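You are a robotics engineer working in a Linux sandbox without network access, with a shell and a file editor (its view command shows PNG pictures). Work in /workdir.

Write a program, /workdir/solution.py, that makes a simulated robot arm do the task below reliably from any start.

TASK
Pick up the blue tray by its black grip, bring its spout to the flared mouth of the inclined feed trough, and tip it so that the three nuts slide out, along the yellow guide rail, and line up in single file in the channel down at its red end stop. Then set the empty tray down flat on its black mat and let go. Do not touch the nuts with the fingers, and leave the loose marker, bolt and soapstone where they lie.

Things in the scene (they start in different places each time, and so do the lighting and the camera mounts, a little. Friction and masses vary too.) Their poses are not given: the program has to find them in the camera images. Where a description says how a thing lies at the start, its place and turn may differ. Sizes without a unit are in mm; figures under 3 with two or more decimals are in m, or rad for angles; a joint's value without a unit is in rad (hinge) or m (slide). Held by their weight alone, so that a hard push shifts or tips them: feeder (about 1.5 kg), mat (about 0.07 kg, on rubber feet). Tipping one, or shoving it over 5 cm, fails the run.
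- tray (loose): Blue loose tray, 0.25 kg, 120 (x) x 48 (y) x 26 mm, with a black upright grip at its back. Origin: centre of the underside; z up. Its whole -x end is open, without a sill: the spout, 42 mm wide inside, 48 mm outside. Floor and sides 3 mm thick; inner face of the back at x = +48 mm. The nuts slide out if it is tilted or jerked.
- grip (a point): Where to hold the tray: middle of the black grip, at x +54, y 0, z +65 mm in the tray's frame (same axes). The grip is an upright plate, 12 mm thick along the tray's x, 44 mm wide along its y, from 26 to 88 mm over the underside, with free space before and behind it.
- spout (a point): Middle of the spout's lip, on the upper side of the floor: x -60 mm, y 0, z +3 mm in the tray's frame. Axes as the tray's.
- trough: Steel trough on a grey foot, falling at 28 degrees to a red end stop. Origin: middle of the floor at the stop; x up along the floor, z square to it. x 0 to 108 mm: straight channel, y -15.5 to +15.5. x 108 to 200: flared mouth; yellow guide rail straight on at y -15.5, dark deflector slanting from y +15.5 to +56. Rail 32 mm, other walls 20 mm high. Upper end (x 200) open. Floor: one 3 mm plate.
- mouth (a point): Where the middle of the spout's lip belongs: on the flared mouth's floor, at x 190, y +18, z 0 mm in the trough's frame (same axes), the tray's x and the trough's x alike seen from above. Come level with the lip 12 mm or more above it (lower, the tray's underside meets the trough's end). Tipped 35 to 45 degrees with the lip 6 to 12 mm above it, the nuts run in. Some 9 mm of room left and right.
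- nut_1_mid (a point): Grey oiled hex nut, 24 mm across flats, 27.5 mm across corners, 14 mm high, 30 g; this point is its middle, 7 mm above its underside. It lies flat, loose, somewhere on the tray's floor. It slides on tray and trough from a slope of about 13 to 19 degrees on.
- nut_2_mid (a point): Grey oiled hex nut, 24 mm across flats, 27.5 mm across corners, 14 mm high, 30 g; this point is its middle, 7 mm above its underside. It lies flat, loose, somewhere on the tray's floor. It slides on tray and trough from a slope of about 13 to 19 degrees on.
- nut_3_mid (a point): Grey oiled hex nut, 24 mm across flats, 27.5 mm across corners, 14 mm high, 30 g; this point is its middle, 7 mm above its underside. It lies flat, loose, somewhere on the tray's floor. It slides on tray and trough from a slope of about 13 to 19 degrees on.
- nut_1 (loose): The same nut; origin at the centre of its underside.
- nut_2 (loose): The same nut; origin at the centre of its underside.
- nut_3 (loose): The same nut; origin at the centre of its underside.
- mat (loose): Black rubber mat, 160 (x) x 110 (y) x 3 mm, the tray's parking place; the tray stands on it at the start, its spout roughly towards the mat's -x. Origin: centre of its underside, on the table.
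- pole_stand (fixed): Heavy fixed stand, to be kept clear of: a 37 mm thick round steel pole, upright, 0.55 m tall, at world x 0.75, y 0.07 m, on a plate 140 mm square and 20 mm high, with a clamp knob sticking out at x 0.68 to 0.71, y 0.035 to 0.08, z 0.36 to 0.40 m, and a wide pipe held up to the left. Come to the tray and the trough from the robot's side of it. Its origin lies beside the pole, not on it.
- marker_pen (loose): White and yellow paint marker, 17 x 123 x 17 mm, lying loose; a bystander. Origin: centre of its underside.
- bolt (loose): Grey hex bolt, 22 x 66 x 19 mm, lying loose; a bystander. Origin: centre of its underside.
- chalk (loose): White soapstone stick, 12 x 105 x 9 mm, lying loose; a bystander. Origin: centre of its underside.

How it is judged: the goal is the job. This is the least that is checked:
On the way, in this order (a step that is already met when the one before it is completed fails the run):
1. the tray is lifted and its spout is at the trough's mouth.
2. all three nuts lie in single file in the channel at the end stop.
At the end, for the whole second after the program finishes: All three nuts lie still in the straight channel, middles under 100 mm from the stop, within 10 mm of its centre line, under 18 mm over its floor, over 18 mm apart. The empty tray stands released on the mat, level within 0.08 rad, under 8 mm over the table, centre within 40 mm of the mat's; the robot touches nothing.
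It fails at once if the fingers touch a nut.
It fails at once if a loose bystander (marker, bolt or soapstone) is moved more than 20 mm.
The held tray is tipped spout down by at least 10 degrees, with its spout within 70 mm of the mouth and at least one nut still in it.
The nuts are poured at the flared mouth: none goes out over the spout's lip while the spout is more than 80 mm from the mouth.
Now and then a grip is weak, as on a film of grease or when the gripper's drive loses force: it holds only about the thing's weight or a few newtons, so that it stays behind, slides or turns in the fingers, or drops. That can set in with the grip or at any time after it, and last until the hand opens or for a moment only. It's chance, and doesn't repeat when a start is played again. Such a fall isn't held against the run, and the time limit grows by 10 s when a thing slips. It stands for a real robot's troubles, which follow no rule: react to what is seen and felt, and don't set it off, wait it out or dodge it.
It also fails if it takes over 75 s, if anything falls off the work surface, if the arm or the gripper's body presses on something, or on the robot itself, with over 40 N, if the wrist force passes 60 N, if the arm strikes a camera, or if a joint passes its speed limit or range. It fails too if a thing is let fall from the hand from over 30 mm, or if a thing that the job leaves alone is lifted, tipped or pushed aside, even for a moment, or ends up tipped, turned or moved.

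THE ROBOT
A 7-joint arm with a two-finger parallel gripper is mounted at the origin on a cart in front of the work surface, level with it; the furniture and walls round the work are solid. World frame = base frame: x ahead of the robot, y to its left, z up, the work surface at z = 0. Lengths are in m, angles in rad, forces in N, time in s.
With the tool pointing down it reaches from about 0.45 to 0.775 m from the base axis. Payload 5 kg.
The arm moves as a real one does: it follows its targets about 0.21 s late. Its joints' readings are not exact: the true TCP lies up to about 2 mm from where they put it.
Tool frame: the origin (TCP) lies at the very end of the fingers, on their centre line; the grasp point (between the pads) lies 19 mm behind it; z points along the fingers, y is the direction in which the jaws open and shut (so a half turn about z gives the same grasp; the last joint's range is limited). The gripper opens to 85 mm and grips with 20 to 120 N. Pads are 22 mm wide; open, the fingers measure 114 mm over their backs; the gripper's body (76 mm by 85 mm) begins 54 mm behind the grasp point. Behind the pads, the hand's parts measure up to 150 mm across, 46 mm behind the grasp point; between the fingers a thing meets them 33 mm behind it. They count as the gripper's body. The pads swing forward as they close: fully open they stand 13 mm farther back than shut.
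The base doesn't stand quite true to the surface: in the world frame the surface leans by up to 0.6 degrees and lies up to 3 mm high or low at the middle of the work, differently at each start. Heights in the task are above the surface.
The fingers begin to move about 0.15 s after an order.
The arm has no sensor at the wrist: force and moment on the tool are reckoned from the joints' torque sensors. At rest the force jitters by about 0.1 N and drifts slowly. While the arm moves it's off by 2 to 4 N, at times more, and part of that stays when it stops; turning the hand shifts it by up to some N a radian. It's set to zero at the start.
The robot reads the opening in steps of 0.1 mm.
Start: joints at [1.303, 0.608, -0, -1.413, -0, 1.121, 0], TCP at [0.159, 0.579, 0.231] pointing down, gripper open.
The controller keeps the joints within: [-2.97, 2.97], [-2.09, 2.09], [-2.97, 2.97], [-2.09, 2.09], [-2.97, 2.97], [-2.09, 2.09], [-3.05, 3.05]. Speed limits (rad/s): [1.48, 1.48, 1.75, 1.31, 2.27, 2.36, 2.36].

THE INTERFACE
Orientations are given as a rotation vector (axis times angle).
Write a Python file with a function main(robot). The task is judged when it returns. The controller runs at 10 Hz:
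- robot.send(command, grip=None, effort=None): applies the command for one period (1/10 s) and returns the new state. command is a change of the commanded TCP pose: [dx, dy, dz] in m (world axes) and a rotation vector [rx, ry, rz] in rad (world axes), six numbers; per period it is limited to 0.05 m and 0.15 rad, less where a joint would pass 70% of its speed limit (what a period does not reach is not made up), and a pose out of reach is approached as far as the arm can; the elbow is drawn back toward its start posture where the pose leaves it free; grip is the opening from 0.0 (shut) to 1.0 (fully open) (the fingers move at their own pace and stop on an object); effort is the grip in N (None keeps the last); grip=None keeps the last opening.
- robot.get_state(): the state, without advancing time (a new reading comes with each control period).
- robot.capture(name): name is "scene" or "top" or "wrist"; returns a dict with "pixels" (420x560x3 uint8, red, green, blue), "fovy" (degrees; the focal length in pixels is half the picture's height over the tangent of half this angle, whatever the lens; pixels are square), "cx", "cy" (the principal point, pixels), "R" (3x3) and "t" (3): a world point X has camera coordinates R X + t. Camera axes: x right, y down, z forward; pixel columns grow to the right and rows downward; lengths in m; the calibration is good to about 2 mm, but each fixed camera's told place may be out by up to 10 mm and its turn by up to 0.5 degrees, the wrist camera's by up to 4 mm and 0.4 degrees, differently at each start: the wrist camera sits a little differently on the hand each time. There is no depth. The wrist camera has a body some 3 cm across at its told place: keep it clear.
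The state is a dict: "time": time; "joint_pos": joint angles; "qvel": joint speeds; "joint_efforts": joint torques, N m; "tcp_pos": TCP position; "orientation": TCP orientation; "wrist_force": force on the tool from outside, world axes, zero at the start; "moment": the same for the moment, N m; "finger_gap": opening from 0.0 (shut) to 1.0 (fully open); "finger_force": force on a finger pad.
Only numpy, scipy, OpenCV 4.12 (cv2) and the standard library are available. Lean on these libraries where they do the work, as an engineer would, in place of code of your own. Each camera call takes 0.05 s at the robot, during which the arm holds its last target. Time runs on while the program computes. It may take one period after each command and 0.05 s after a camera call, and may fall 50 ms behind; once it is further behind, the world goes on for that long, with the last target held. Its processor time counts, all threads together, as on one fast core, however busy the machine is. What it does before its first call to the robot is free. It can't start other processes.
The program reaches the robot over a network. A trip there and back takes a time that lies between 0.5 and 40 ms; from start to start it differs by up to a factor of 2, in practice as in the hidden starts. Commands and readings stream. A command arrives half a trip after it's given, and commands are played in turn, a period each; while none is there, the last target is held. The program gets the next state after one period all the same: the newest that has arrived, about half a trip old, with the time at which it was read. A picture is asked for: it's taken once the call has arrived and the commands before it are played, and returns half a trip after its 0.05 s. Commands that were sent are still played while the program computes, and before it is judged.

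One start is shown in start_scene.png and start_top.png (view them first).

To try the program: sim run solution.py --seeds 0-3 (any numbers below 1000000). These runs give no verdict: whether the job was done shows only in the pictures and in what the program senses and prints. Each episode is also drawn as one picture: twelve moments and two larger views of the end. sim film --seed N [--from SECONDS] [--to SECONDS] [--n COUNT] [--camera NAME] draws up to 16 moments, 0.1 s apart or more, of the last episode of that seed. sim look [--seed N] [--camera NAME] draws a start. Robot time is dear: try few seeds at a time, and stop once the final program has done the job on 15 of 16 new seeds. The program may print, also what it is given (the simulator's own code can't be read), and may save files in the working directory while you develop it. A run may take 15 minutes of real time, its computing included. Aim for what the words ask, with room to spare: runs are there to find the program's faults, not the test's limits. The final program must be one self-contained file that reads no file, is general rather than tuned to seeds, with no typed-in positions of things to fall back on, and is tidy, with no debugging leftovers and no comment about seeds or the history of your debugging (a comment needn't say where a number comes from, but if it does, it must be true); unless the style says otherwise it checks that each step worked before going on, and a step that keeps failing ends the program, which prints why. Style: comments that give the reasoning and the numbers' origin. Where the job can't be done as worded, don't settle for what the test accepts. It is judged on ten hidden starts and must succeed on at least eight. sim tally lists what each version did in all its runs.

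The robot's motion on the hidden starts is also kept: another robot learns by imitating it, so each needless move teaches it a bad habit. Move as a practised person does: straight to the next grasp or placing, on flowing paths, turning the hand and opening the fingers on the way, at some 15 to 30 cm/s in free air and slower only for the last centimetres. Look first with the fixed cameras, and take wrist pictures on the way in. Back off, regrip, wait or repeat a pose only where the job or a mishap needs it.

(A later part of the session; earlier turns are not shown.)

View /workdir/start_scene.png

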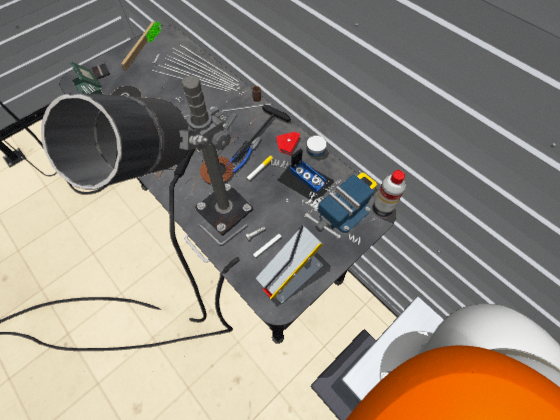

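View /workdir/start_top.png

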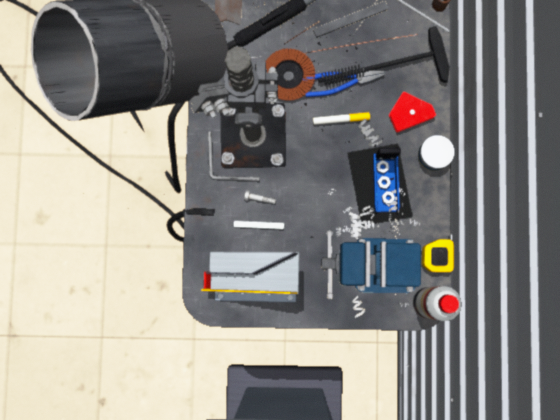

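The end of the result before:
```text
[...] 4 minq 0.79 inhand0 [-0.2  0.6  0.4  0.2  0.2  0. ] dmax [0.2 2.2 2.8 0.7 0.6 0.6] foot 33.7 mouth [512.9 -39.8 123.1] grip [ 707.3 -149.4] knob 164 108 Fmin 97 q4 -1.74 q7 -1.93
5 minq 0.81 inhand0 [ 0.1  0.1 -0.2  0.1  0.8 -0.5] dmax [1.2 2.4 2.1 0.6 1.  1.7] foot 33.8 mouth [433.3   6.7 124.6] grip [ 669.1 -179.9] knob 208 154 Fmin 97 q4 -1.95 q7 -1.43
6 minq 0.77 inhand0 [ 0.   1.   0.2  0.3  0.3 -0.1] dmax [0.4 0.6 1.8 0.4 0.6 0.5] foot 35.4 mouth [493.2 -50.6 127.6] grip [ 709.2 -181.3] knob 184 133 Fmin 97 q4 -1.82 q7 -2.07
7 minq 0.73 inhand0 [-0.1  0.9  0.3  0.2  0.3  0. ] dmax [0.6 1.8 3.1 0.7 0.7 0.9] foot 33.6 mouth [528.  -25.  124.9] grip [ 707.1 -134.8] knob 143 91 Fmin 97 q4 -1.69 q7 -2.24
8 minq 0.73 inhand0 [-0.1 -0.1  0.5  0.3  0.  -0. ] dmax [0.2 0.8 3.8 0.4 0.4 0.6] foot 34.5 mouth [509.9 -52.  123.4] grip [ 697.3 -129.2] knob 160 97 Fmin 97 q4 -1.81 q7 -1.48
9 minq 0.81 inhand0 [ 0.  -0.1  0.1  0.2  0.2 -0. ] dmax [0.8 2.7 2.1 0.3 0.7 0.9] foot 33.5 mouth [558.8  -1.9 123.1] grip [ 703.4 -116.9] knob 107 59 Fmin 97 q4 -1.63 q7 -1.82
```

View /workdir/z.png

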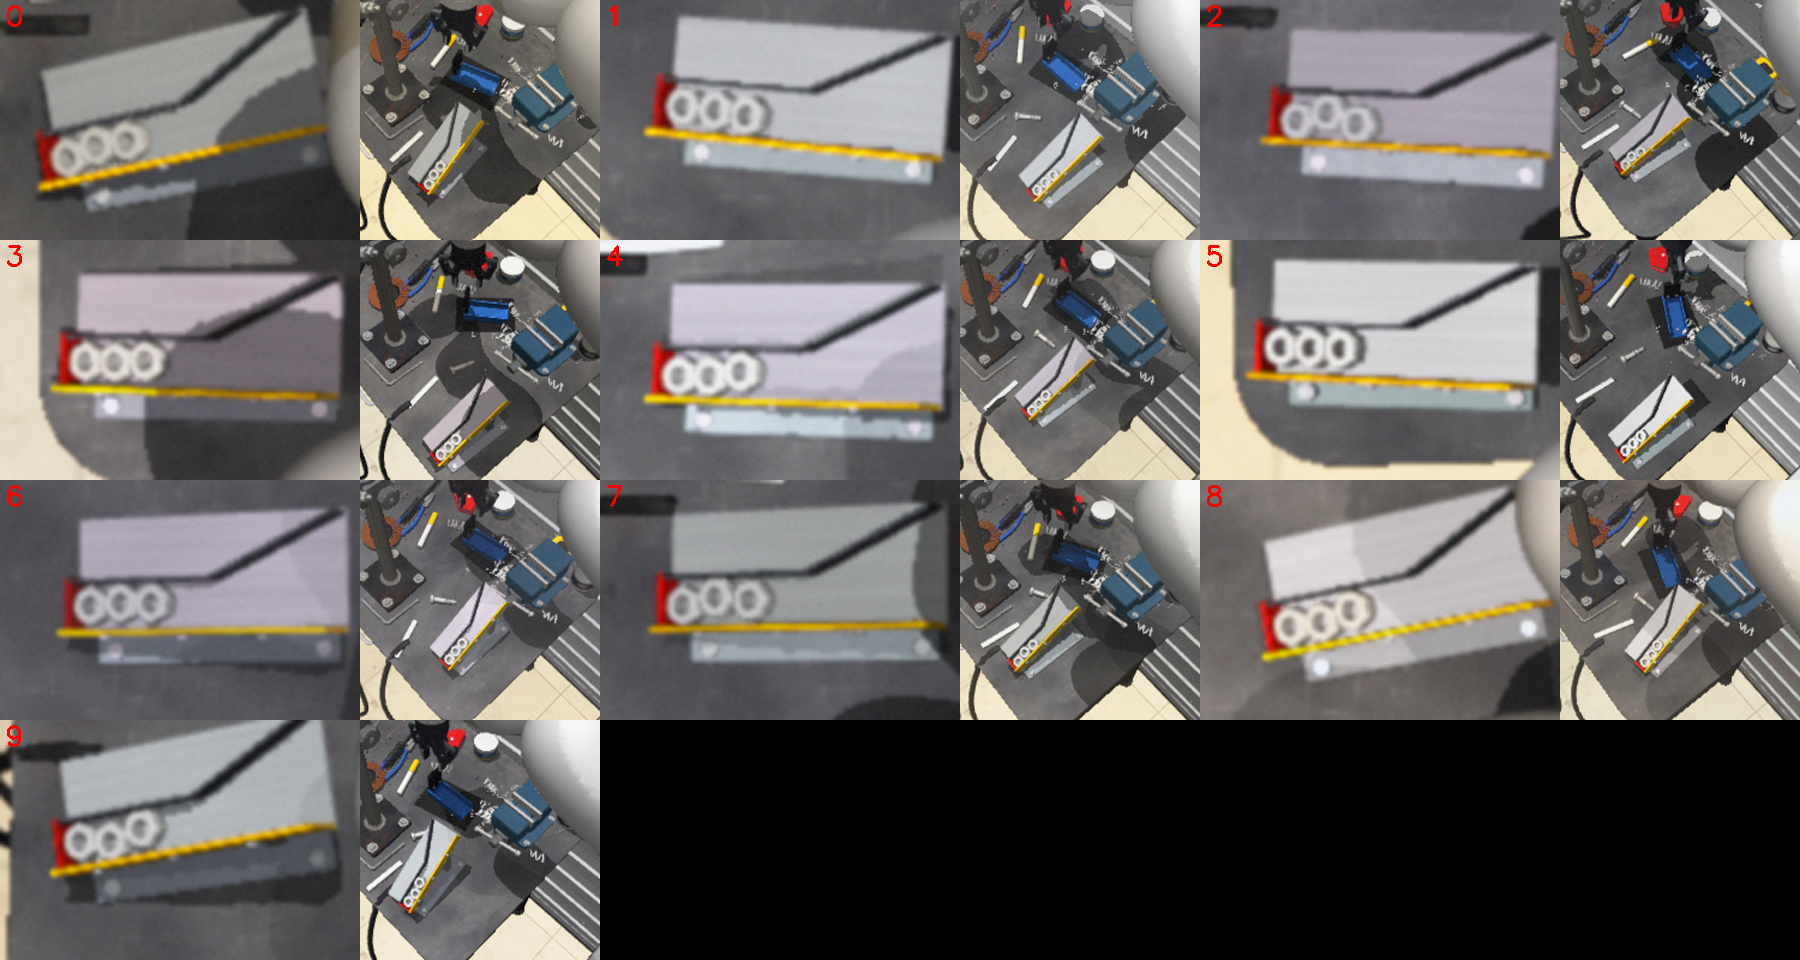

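```bash
cd /workdir; python3 show.py 1 f 5 | grep -v trough; python3 - <<'E'
import pickle,numpy as np
np.set_printoptions(precision=1,suppress=True,linewidth=220)
for k in range(10):
    L=pickle.load(open(f'data/r{k}.pkl','rb'))
    print(k,[(round(s['time'],1),np.round(s['wrist_force']).tolist(),round(s['tcp_pos'][2]*1e3,1).item()) for s,*_ in L['steps'] if np.linalg.norm(s['wrist_force'])>10])
E
python3 show.py 2 f 5 | grep -v trough;python3 show.py 3 f 5 | grep -v trough
```

```text
2 0.17 top tray  0.54 [ 636.  -128.6    8.5] [-179.6    0.4   -0.2] sd [4.9 5.  0.5] cam [0. 0. 0.] dz 3.3
2 0.17 scene tray  0.73 [ 636.4 -128.4    9.7] [-179.9    0.5   -0.2] sd [4.9 5.  0.5] cam [0. 0. 0.] dz 0.1
2 0.17 top tray  0.96 [ 638.9 -128.5    8.4] [ 1.  -0.4  0.2] sd [4.9 5.  0.5] cam [0. 0. 0.] dz 3.5
2 0.17 scene tray  0.99 [ 638.7 -128.4    9.7] [ 0.8 -0.5  0.2] sd [4.9 4.9 0.5] cam [0. 0. 0.] dz 0.8
2 0.17 top mat  0.96 [ 639.2 -138.1    3.3] [11.5 -0.4  0.3] sd [4.4 4.4 0.1] cam [0. 0. 0.] dz 3.0
2 0.17 top mat  0.96 [ 639.3 -138.1    3.3] [11.6 -0.4  0.3] sd [4.4 4.4 0.1] cam [0. 0. 0.] dz 3.0
4 3.35 wrist tray  0.97 [ 640.3 -130.8    6.6] [ 0.6 -0.4  0.4] sd [2.5 2.5 0.5] cam [-0.2 -0.6 -1.3] dz 1.3
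4 3.35 wrist mat  1.00 [ 640.4 -141.3    2.8] [11.6 -0.4  0.3] sd [2.5 2.5 0.1] cam [-0.2 -0.6 -1.3] dz 1.7
5 3.71 wrist tray  0.96 [ 640.6 -131.     6.8] [ 0.3 -0.4  0.4] sd [2.4 2.4 0.5] cam [-0.1 -0.8 -0.9] dz 0.7
5 3.71 wrist mat  0.94 [ 640.8 -141.4    3.1] [11.7 -0.4  0.3] sd [2.4 2.5 0.1] cam [-0.1 -0.8 -1. ] dz 1.0
6 4.07 wrist tray  0.95 [ 641.  -130.9    7.1] [ 0.2 -0.4  0.4] sd [2.4 2.4 0.5] cam [-0.1 -1.  -0.6] dz 0.3
6 4.07 wrist mat  0.92 [ 641.3 -141.4    3.4] [11.7 -0.4  0.3] sd [2.4 2.4 0.1] cam [-0.1 -1.  -0.7] dz 0.5
7 4.42 wrist tray  0.91 [ 641.4 -130.9    7.1] [ 0.2 -0.4  0.5] sd [2.3 2.4 0.5] cam [-0.2 -1.  -0.6] dz 0.3
7 4.42 wrist mat  0.98 [ 641.8 -141.4    3.6] [11.7 -0.4  0.4] sd [2.3 2.4 0.1] cam [-0.2 -1.  -0.7] dz 0.3
8 4.79 wrist tray  0.91 [ 641.7 -130.9    7.3] [ 0.2 -0.4  0.5] sd [2.3 2.3 0.4] cam [-0.2 -1.  -0.7] dz 0.3
8 4.79 wrist mat  0.97 [ 642.3 -141.4    3.8] [11.7 -0.5  0.4] sd [2.3 2.3 0.1] cam [-0.2 -1.  -0.8] dz 0.2
9 5.15 wrist tray  0.83 [ 642.  -130.8    7.5] [ 0.3 -0.4  0.5] sd [2.2 2.3 0.4] cam [-0.2 -0.9 -0.7] dz 0.2
9 5.15 wrist mat  0.97 [ 642.8 -141.3    4. ] [11.7 -0.5  0.4] sd [2.2 2.3 0.1] cam [-0.2 -0.9 -0.8] dz 0.1
10 6.21 wrist tray H 0.87 [0.  0.4 0.2] [ 0.2  0.1 -0.1] sd [0.7 2.1 1.5] cam [-0.6 -1.  -0.3] dz 0.1
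11 6.67 wrist tray H 0.87 [0.1 0.7 0.3] [ 0.3 -0.2 -0.2] sd [0.7 2.1 1.7] cam [-0.6 -1.  -0.3] dz 0.1
12 7.13 wrist tray H 0.84 [-0.   0.5 -3.1] [ 0.5 -0.9 -0.3] sd [0.7 2.2 1.8] cam [-0.6 -0.9 -0.3] dz 0.1
13 7.59 wrist tray H 0.85 [ 0.1  1.  -3.8] [ 0.6 -0.5 -0.8] sd [0.7 2.2 1.8] cam [-0.6 -0.9 -0.3] dz 0.1
14 8.05 wrist tray H 0.86 [ 0.2  0.9 -3.3] [ 0.7 -0.5 -0.6] sd [0.8 2.2 1.8] cam [-0.6 -0.9 -0.3] dz 0.1
15 8.52 wrist tray H 0.82 [ 0.2  0.5 -4. ] [ 0.5 -0.4 -0.7] sd [0.8 2.2 1.9] cam [-0.6 -0.9 -0.4] dz 0.1
16 8.98 wrist tray H 0.82 [ 0.3  0.6 -4.3] [ 0.6 -0.4 -0.5] sd [0.7 1.4 1.8] cam [-0.5 -1.2 -0.4] dz 0.1
17 9.44 wrist tray H 0.89 [ 0.2  0.8 -4.6] [ 0.5 -0.5 -1. ] sd [0.7 1.4 1.8] cam [-0.5 -1.2 -0.4] dz 0.1
18 9.90 wrist tray H 0.82 [-0.2  1.3 -5.3] [ 0.5 -0.2 -1.2] sd [0.6 1.2 1.8] cam [-0.8 -1.8 -0.5] dz -0.1
19 10.37 wrist tray H 0.82 [-0.5  1.6 -5.2] [ 0.5 -0.2 -1.2] sd [0.5 1.1 1.8] cam [-1.1 -2.  -0.6] dz -0.2
20 10.83 wrist tray H 0.83 [-0.7  1.4 -6.1] [ 0.5 -0.  -1.3] sd [0.5 1.  1.8] cam [-1.3 -1.9 -0.6] dz -0.2
21 11.29 wrist tray H 0.81 [-0.8  1.2 -7.1] [ 0.4 -0.4 -1.5] sd [0.5 1.  1.8] cam [-1.4 -1.9 -0.7] dz -0.2
22 11.75 wrist tray H 0.82 [-0.9  1.2 -6.3] [ 0.3 -0.  -1.5] sd [0.5 1.  1.7] cam [-1.4 -2.  -0.4] dz -0.2
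23 12.12 wrist tray H 0.85 [-0.8  1.2 -7. ] [ 0.3 -0.1 -1.4] sd [0.5 1.  1.5] cam [-1.3 -2.2  0.4] dz -0.4
24 12.58 wrist tray H 0.85 [-0.8  1.2 -7.5] [ 0.3 -0.1 -1.4] sd [0.5 1.  1.4] cam [-1.3 -2.4  0.9] dz -0.5
25 13.04 wrist tray H 0.84 [-0.8  1.3 -8.1] [ 0.3  0.  -1.5] sd [0.5 1.1 1.4] cam [-1.3 -2.5  1.3] dz -0.6
26 13.50 wrist tray H 0.88 [-0.9  1.7 -7.3] [ 0.3 -0.1 -1.6] sd [0.5 1.  1.4] cam [-1.3 -2.5  1.3] dz -0.6
27 13.97 wrist tray H 0.79 [-0.8  2.1 -5.8] [ 0.4 -0.3 -1.6] sd [0.5 1.  1.6] cam [-1.3 -2.5  1.2] dz -0.6
28 14.43 wrist tray H 0.92 [-0.7  2.  -5.8] [ 0.7 -0.3 -1.1] sd [0.5 1.  1.5] cam [-1.3 -2.5  1.1] dz -0.6
29 14.88 wrist tray H 0.79 [-0.6  1.8 -5.9] [ 0.7 -0.3 -0.9] sd [0.5 1.  1.5] cam [-1.3 -2.5  1.1] dz -0.6
30 15.34 wrist tray H 0.82 [-0.5  1.4 -6.5] [ 0.6 -0.3 -0.6] sd [0.5 1.  1.5] cam [-1.3 -2.5  1.1] dz -0.6
[(6.6, 0.5), (7.1, 0.51), (7.5, 0.51), (8.0, 0.54), (8.4, 0.56), (8.9, 0.58), (9.4, 0.59), (9.8, 0.6), (10.3, 0.59), (10.8, 0.6), (11.2, 0.43), (11.7, 0.0), (12.1, 0.0), (12.5, 0.0), (13.0, 0.0), (13.4, 0.0), (13.9, 0.0), (14.4, 0.0), (14.8, 0.0), (15.3, 0.0)]
0 [(5.8, [-1.0, 4.0, 11.0], 49.6), (5.9, [-2.0, 4.0, 12.0], 49.6), (6.0, [-1.0, 4.0, 10.0], 49.6), (15.7, [-2.0, 4.0, 10.0], 49.8)]
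1 [(6.0, [-6.0, 2.0, 10.0], 54.4), (6.2, [-6.0, 2.0, 11.0], 54.4), (6.3, [-6.0, 2.0, 8.0], 54.4), (7.0, [-3.0, 1.0, -10.0], 105.5)]
2 [(15.9, [-6.0, 1.0, 19.0], 52.4), (16.0, [-9.0, 2.0, 31.0], 52.2)]
3 [(6.2, [-3.0, -2.0, 10.0], 49.6), (6.3, [-4.0, -2.0, 11.0], 49.6), (17.6, [-1.0, -3.0, 11.0], 49.6), (17.7, [-7.0, -1.0, 24.0], 49.4)]
4 [(6.0, [1.0, 2.0, 10.0], 50.8), (6.1, [0.0, 2.0, 11.0], 50.8), (16.0, [-2.0, 1.0, 15.0], 50.8)]
5 [(6.2, [-4.0, 1.0, 10.0], 49.6), (6.3, [-4.0, 1.0, 10.0], 49.6), (15.5, [-3.0, -1.0, 16.0], 49.7)]
6 [(6.2, [-3.0, 2.0, 10.0], 53.4), (6.3, [-4.0, 2.0, 11.0], 53.4)]
7 [(6.0, [-3.0, 2.0, 9.0], 52.7), (6.1, [-4.0, 2.0, 10.0], 52.7), (16.5, [-4.0, -1.0, 17.0], 52.6)]
8 [(6.0, [-4.0, 2.0, 10.0], 49.9), (14.5, [-3.0, 2.0, 15.0], 49.9), (14.6, [-6.0, 3.0, 26.0], 49.7)]
9 [(15.0, [-3.0, 2.0, 10.0], 50.3)]
2 0.17 top tray  0.95 [ 645.4 -178.2    5. ] [ 1.8 -0.2  0. ] sd [4.9 5.  0.5] cam [0. 0. 0.] dz -0.5
2 0.17 scene tray  0.96 [ 645.3 -178.2    6. ] [ 1.9 -0.3  0. ] sd [4.9 5.  0.5] cam [0. 0. 0.] dz -3.2
2 0.17 top tray  0.56 [ 643.4 -178.3    4.6] [-178.6    0.1   -0. ] sd [5.  5.  0.5] cam [0. 0. 0.] dz -0.4
2 0.17 scene tray  0.76 [ 643.4 -178.1    6. ] [-178.9    0.2    0. ] sd [4.9 5.  0.5] cam [0. 0. 0.] dz -3.3
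2 0.17 top mat  0.79 [ 640.5 -188.1    1.2] [ 4.1 -0.2  0.1] sd [4.4 4.5 0.1] cam [0. 0. 0.] dz -2.2
2 0.17 top mat  0.81 [ 640.6 -188.1    1.1] [ 4.2 -0.2  0.1] sd [4.5 4.4 0.1] cam [0. 0. 0.] dz -2.2
5 3.92 wrist tray  0.95 [ 644.  -176.2    6. ] [ 1.1 -0.4  0.2] sd [2.5 2.5 0.5] cam [ 0.8  0.6 -1.5] dz -2.9
5 3.92 wrist mat  0.79 [ 637.1 -187.7    2.6] [ 4.  -0.4  0.2] sd [2.5 2.4 0.1] cam [ 0.7  0.7 -1.8] dz -2.3
6 4.28 wrist tray  0.97 [ 643.7 -176.3    5.9] [ 1.1 -0.5  0.3] sd [2.4 2.4 0.5] cam [ 0.7  0.6 -1.9] dz -2.6
6 4.28 wrist mat  0.79 [ 637.1 -187.8    2.3] [ 4.  -0.4  0.2] sd [2.4 2.4 0.1] cam [ 0.7  0.6 -2. ] dz -2.1
7 4.64 wrist tray  0.92 [ 644.1 -176.3    5.8] [ 1.1 -0.4  0.3] sd [2.3 2.4 0.5] cam [ 0.7  0.6 -1.9] dz -2.4
7 4.64 wrist mat  0.81 [ 637.5 -187.8    2.2] [ 4.  -0.4  0.2] sd [2.4 2.4 0.1] cam [ 0.7  0.6 -2. ] dz -2.2
8 5.00 wrist tray  0.89 [ 644.4 -176.1    5.7] [ 1.2 -0.4  0.3] sd [2.3 2.3 0.4] cam [ 0.6  0.6 -2. ] dz -2.2
8 5.00 wrist mat  0.90 [ 638.  -187.6    2.3] [ 4.  -0.4  0.3] sd [2.3 2.3 0.1] cam [ 0.6  0.7 -2.1] dz -2.1
9 6.26 wrist tray H 0.80 [0.  0.7 0.2] [ 0.3  0.3 -0. ] sd [0.7 2.1 1.5] cam [ 0.5  0.7 -1.7] dz -2.2
10 6.72 wrist tray H 0.80 [ 0.   0.6 -0.7] [ 0.3  0.2 -0.2] sd [0.7 2.1 1.8] cam [ 0.4  0.7 -1.8] dz -2.2
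11 7.19 wrist tray H 0.77 [ 0.2  0.8 -0.6] [ 0.3  0.6 -0.4] sd [0.7 2.1 1.8] cam [ 0.2  0.7 -2. ] dz -2.1
12 7.65 wrist tray H 0.86 [ 0.2  0.8 -0.8] [ 0.4  0.6 -0.3] sd [0.8 2.2 1.9] cam [ 0.2  0.8 -2. ] dz -2.1
13 8.11 wrist tray H 0.93 [ 0.3  1.  -1. ] [ 0.3  0.7 -0.7] sd [0.8 2.1 1.9] cam [ 0.2  0.8 -2. ] dz -2.1
14 8.57 wrist tray H 0.84 [ 0.2  0.5 -0.4] [ 0.4  0.7 -0.1] sd [0.8 2.2 2. ] cam [ 0.2  0.8 -2. ] dz -2.1
15 9.03 wrist tray H 0.86 [-0.   0.   0.1] [0.5 0.3 0.3] sd [0.7 1.4 1.9] cam [ 0.2  0.8 -2. ] dz -2.2
16 9.49 wrist tray H 0.86 [-0.2 -0.3 -0.6] [0.4 0.4 0.4] sd [0.6 1.3 1.8] cam [ 0.4  0.8 -2. ] dz -2.3
17 9.96 wrist tray H 0.83 [-0.3 -0.3 -1. ] [0.4 0.3 0.4] sd [0.6 1.3 1.8] cam [ 0.4  0.8 -2. ] dz -2.3
18 10.43 wrist tray H 0.83 [-0.4 -0.3 -1.1] [0.4 0.3 0.3] sd [0.6 1.3 1.9] cam [ 0.4  0.8 -2. ] dz -2.3
19 10.88 wrist tray H 0.84 [-0.5  0.1 -1. ] [ 0.4  0.2 -0.1] sd [0.6 1.3 1.9] cam [ 0.4  0.8 -2. ] dz -2.3
20 11.34 wrist tray H 0.86 [-0.5 -0.  -1. ] [ 0.4  0.3 -0.3] sd [0.6 1.2 1.9] cam [ 0.4  0.8 -2. ] dz -2.3
21 11.81 wrist tray H 0.84 [-0.6  0.1 -1.3] [ 0.3  0.3 -0.5] sd [0.6 1.2 1.9] cam [ 0.4  0.8 -2. ] dz -2.3
22 12.07 wrist tray H 0.83 [-0.6  0.2 -1.3] [ 0.3  0.3 -0.6] sd [0.6 1.3 1.9] cam [ 0.4  0.8 -2. ] dz -2.3
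23 12.53 wrist tray H 0.87 [-0.7  0.3 -1.2] [ 0.2  0.3 -0.8] sd [0.6 1.3 1.9] cam [ 0.4  0.8 -2. ] dz -2.3
24 12.99 wrist tray H 0.87 [-0.8  0.6 -0.7] [ 0.2  0.2 -1. ] sd [0.6 1.2 1.9] cam [ 0.4  0.8 -2. ] dz -2.3
25 13.46 wrist tray H 0.86 [-0.9  1.2 -0.1] [ 0.4 -0.  -1.4] sd [0.6 1.2 1.9] cam [ 0.4  0.8 -2. ] dz -2.3
26 13.92 wrist tray H 0.80 [-0.8  1.8  1.1] [ 0.6 -0.1 -1.2] sd [0.6 1.2 1.9] cam [ 0.4  0.8 -2. ] dz -2.3
27 14.38 wrist tray H 0.83 [-0.8  1.9  1.5] [ 0.7 -0.3 -1.1] sd [0.6 1.2 1.9] cam [ 0.4  0.8 -2. ] dz -2.3
28 14.84 wrist tray H 0.80 [-0.7  1.7  1.2] [ 0.8 -0.4 -0.9] sd [0.7 1.3 1.9] cam [ 0.4  0.8 -2. ] dz -2.3
29 15.30 wrist tray H 0.86 [-0.7  1.8  1.3] [ 0.8 -0.3 -0.9] sd [0.7 1.3 2. ] cam [ 0.4  0.8 -2. ] dz -2.3
[(6.7, 0.7), (7.1, 0.69), (7.6, 0.69), (8.1, 0.68), (8.5, 0.69), (9.0, 0.7), (9.4, 0.69), (9.9, 0.7), (10.4, 0.71), (10.8, 0.71), (11.3, 0.0), (11.7, 0.0), (12.0, 0.0), (12.5, 0.0), (12.9, 0.0), (13.4, 0.0), (13.9, 0.0), (14.3, 0.0), (14.8, 0.0), (15.2, 0.0)]
2 0.17 top tray  0.94 [ 655.8 -159.     6.9] [43.5 -0.2 -0.2] sd [5.  4.9 0.5] cam [0. 0. 0.] dz -0.3
2 0.17 scene tray  0.94 [ 655.8 -158.5    8.2] [43.5 -0.3 -0.3] sd [5.  4.9 0.5] cam [0. 0. 0.] dz -2.8
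2 0.17 top tray  0.76 [ 647.6 -166.8    6.8] [-136.2    0.3    0.2] sd [5.  5.  0.5] cam [0. 0. 0.] dz -0.2
2 0.17 scene tray  0.78 [ 647.9 -166.3    8.1] [-136.1    0.4    0.2] sd [5.  4.9 0.5] cam [0. 0. 0.] dz -2.8
2 0.17 top mat  0.91 [ 655.5 -164.2    0.3] [48.1 -0.3  0.1] sd [4.5 4.4 0.1] cam [0. 0. 0.] dz -0.0
2 0.17 top mat  0.91 [ 655.5 -164.2    0.3] [48.2 -0.3  0.1] sd [4.5 4.4 0.1] cam [0. 0. 0.] dz -0.1
5 4.12 wrist tray  0.00 [ 656.1 -159.1    4.1] [43.5 -0.5  0.1] sd [2.5 2.4 0.5] cam [ 0.8  1.3 -1.9] dz -2.2
5 4.12 wrist mat  0.87 [ 655.1 -164.5    0.2] [47.9 -0.5  0.1] sd [2.1 2.1 0.1] cam [ 1.6  1.8 -2.2] dz -1.3
6 4.47 wrist tray  0.97 [ 657.2 -159.6    3.1] [43.  -0.5  0.2] sd [2.  2.  0.5] cam [ 1.5  1.6 -2.3] dz -1.2
6 4.47 wrist mat  0.89 [ 655.4 -164.3   -0.8] [47.9 -0.5  0.1] sd [2.  1.9 0.1] cam [ 1.8  1.6 -2.7] dz -0.4
7 4.84 wrist tray  0.87 [ 657.5 -159.3    2.4] [43.  -0.5  0.2] sd [1.9 1.9 0.5] cam [ 1.7  1.5 -2.6] dz -0.6
7 4.84 wrist mat  0.92 [ 655.6 -164.    -0.7] [47.9 -0.5  0.1] sd [1.9 1.9 0.1] cam [ 1.8  1.3 -2.7] dz -0.6
8 5.20 wrist tray  0.83 [ 657.7 -158.9    2.6] [42.9 -0.5  0.2] sd [1.8 1.9 0.5] cam [ 1.7  1.2 -2.7] dz -0.7
8 5.20 wrist mat  0.91 [ 655.9 -163.8   -0.5] [47.9 -0.6  0.1] sd [1.9 1.9 0.1] cam [ 1.6  1.1 -2.7] dz -0.7
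9 6.36 wrist tray H 0.79 [0.1 0.6 0.5] [-0.   0.1 -0.1] sd [0.7 1.8 1.5] cam [ 0.7  0.9 -1.9] dz -0.9
10 6.82 wrist tray H 0.83 [0.2 0.8 0.8] [ 0.1 -0.2 -0.2] sd [0.7 1.8 1.7] cam [ 0.8  0.9 -1.8] dz -0.9
11 7.28 wrist tray H 0.83 [0.2 0.7 0.5] [ 0.2 -0.4 -0.2] sd [0.7 1.9 1.8] cam [ 0.8  0.9 -1.8] dz -0.9
12 7.74 wrist tray H 0.86 [0.3 0.4 0.6] [ 0.4 -0.2  0.1] sd [0.7 1.9 1.8] cam [ 0.8  0.9 -1.8] dz -0.9
13 8.20 wrist tray H 0.87 [0.3 0.3 1. ] [ 0.4 -0.2  0.2] sd [0.7 1.9 1.8] cam [ 0.8  0.9 -1.8] dz -0.9
14 8.67 wrist tray H 0.87 [0.3 0.1 0.5] [ 0.4 -0.2  0. ] sd [0.7 1.9 1.8] cam [ 0.8  0.9 -1.8] dz -0.9
15 9.13 wrist tray H 0.86 [ 0.3 -0.  -0.3] [ 0.2 -0.1 -0.1] sd [0.7 1.9 1.8] cam [ 0.8  0.9 -1.8] dz -0.9
16 9.59 wrist tray H 0.84 [ 0.3 -0.3 -1.1] [0.1 0.1 0. ] sd [0.7 1.9 1.9] cam [ 0.8  0.9 -1.8] dz -0.9
17 10.05 wrist tray H 0.82 [ 0.4 -2.3 -1. ] [ 0.2  0.1 -0. ] sd [0.6 1.3 1.9] cam [ 0.8  2.9 -1.3] dz -1.0
18 10.52 wrist tray H 0.84 [ 0.3 -2.5 -1.4] [ 0.2  0.1 -0.1] sd [0.6 1.2 1.9] cam [ 0.9  2.8 -1.3] dz -1.0
19 10.97 wrist tray H 0.84 [ 0.4 -2.6 -2. ] [0.3 0.3 0.1] sd [0.6 1.2 1.9] cam [ 0.9  2.8 -1.3] dz -1.0
20 11.43 wrist tray H 0.84 [ 0.5 -2.6 -1.7] [0.3 0.3 0.2] sd [0.6 1.1 1.9] cam [ 0.9  2.8 -1.3] dz -1.0
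21 11.90 wrist tray H 0.85 [ 0.5 -2.7 -1.8] [0.2 0.4 0.2] sd [0.6 1.1 1.9] cam [ 0.9  2.8 -1.3] dz -1.0
22 12.37 wrist tray H 0.79 [ 0.4 -2.8 -3.1] [ 0.2 -0.1 -0.2] sd [0.6 1.1 1.9] cam [ 0.9  2.8 -1.3] dz -1.0
23 12.82 wrist tray H 0.87 [ 0.4 -2.6 -1.6] [0.2 0.1 0. ] sd [0.6 1.1 1.9] cam [ 0.9  2.8 -1.3] dz -1.0
24 13.08 wrist tray H 0.87 [ 0.4 -2.4 -0.3] [ 0.3 -0.2  0.2] sd [0.6 1.1 2. ] cam [ 0.9  2.8 -1.3] dz -1.0
25 13.55 wrist tray H 0.87 [ 0.4 -2.5 -0.9] [ 0.3 -0.1  0.2] sd [0.6 1.1 1.9] cam [ 0.9  2.8 -1.3] dz -1.0
26 14.01 wrist tray H 0.84 [ 0.4 -2.7 -1.6] [0.3 0.2 0.2] sd [0.6 1.1 1.9] cam [ 0.9  2.8 -1.3] dz -1.0
27 14.47 wrist tray H 0.84 [ 0.4 -2.5 -1.8] [0.3 0.2 0.1] sd [0.6 1.1 1.9] cam [ 0.9  2.8 -1.3] dz -1.0
28 14.93 wrist tray H 0.84 [ 0.3 -2.4 -1.7] [ 0.2  0.1 -0.2] sd [0.6 1.1 1.9] cam [ 0.9  2.8 -1.3] dz -1.0
29 15.40 wrist tray H 0.88 [ 0.4 -2.2 -1.1] [ 0.3 -0.1 -0.2] sd [0.6 1.1 2. ] cam [ 0.9  2.8 -1.3] dz -1.0
30 15.86 wrist tray H 0.85 [ 0.4 -1.9 -0.4] [ 0.4  0.  -0.2] sd [0.6 1.1 2. ] cam [ 0.9  2.8 -1.3] dz -1.0
31 16.32 wrist tray H 0.83 [ 0.4 -1.8 -0.1] [ 0.6 -0.2  0.1] sd [0.6 1.1 1.9] cam [ 0.9  2.8 -1.3] dz -1.0
32 16.78 wrist tray H 0.79 [ 0.4 -1.7  0.2] [ 0.6 -0.2  0.3] sd [0.6 1.2 1.9] cam [ 0.9  2.8 -1.3] dz -1.0
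[(6.8, 0.57), (7.2, 0.56), (7.7, 0.55), (8.1, 0.56), (8.6, 0.57), (9.1, 0.58), (9.5, 0.57), (10.0, 0.58), (10.4, 0.57), (10.9, 0.59), (11.4, 0.58), (11.8, 0.59), (12.3, 0.07), (12.8, 0.0), (13.0, 0.0), (13.5, 0.0), (13.9, 0.0), (14.4, 0.0), (14.9, 0.0), (15.3, 0.0), (15.8, 0.0), (16.3, 0.0), (16.7, 0.0)]
```

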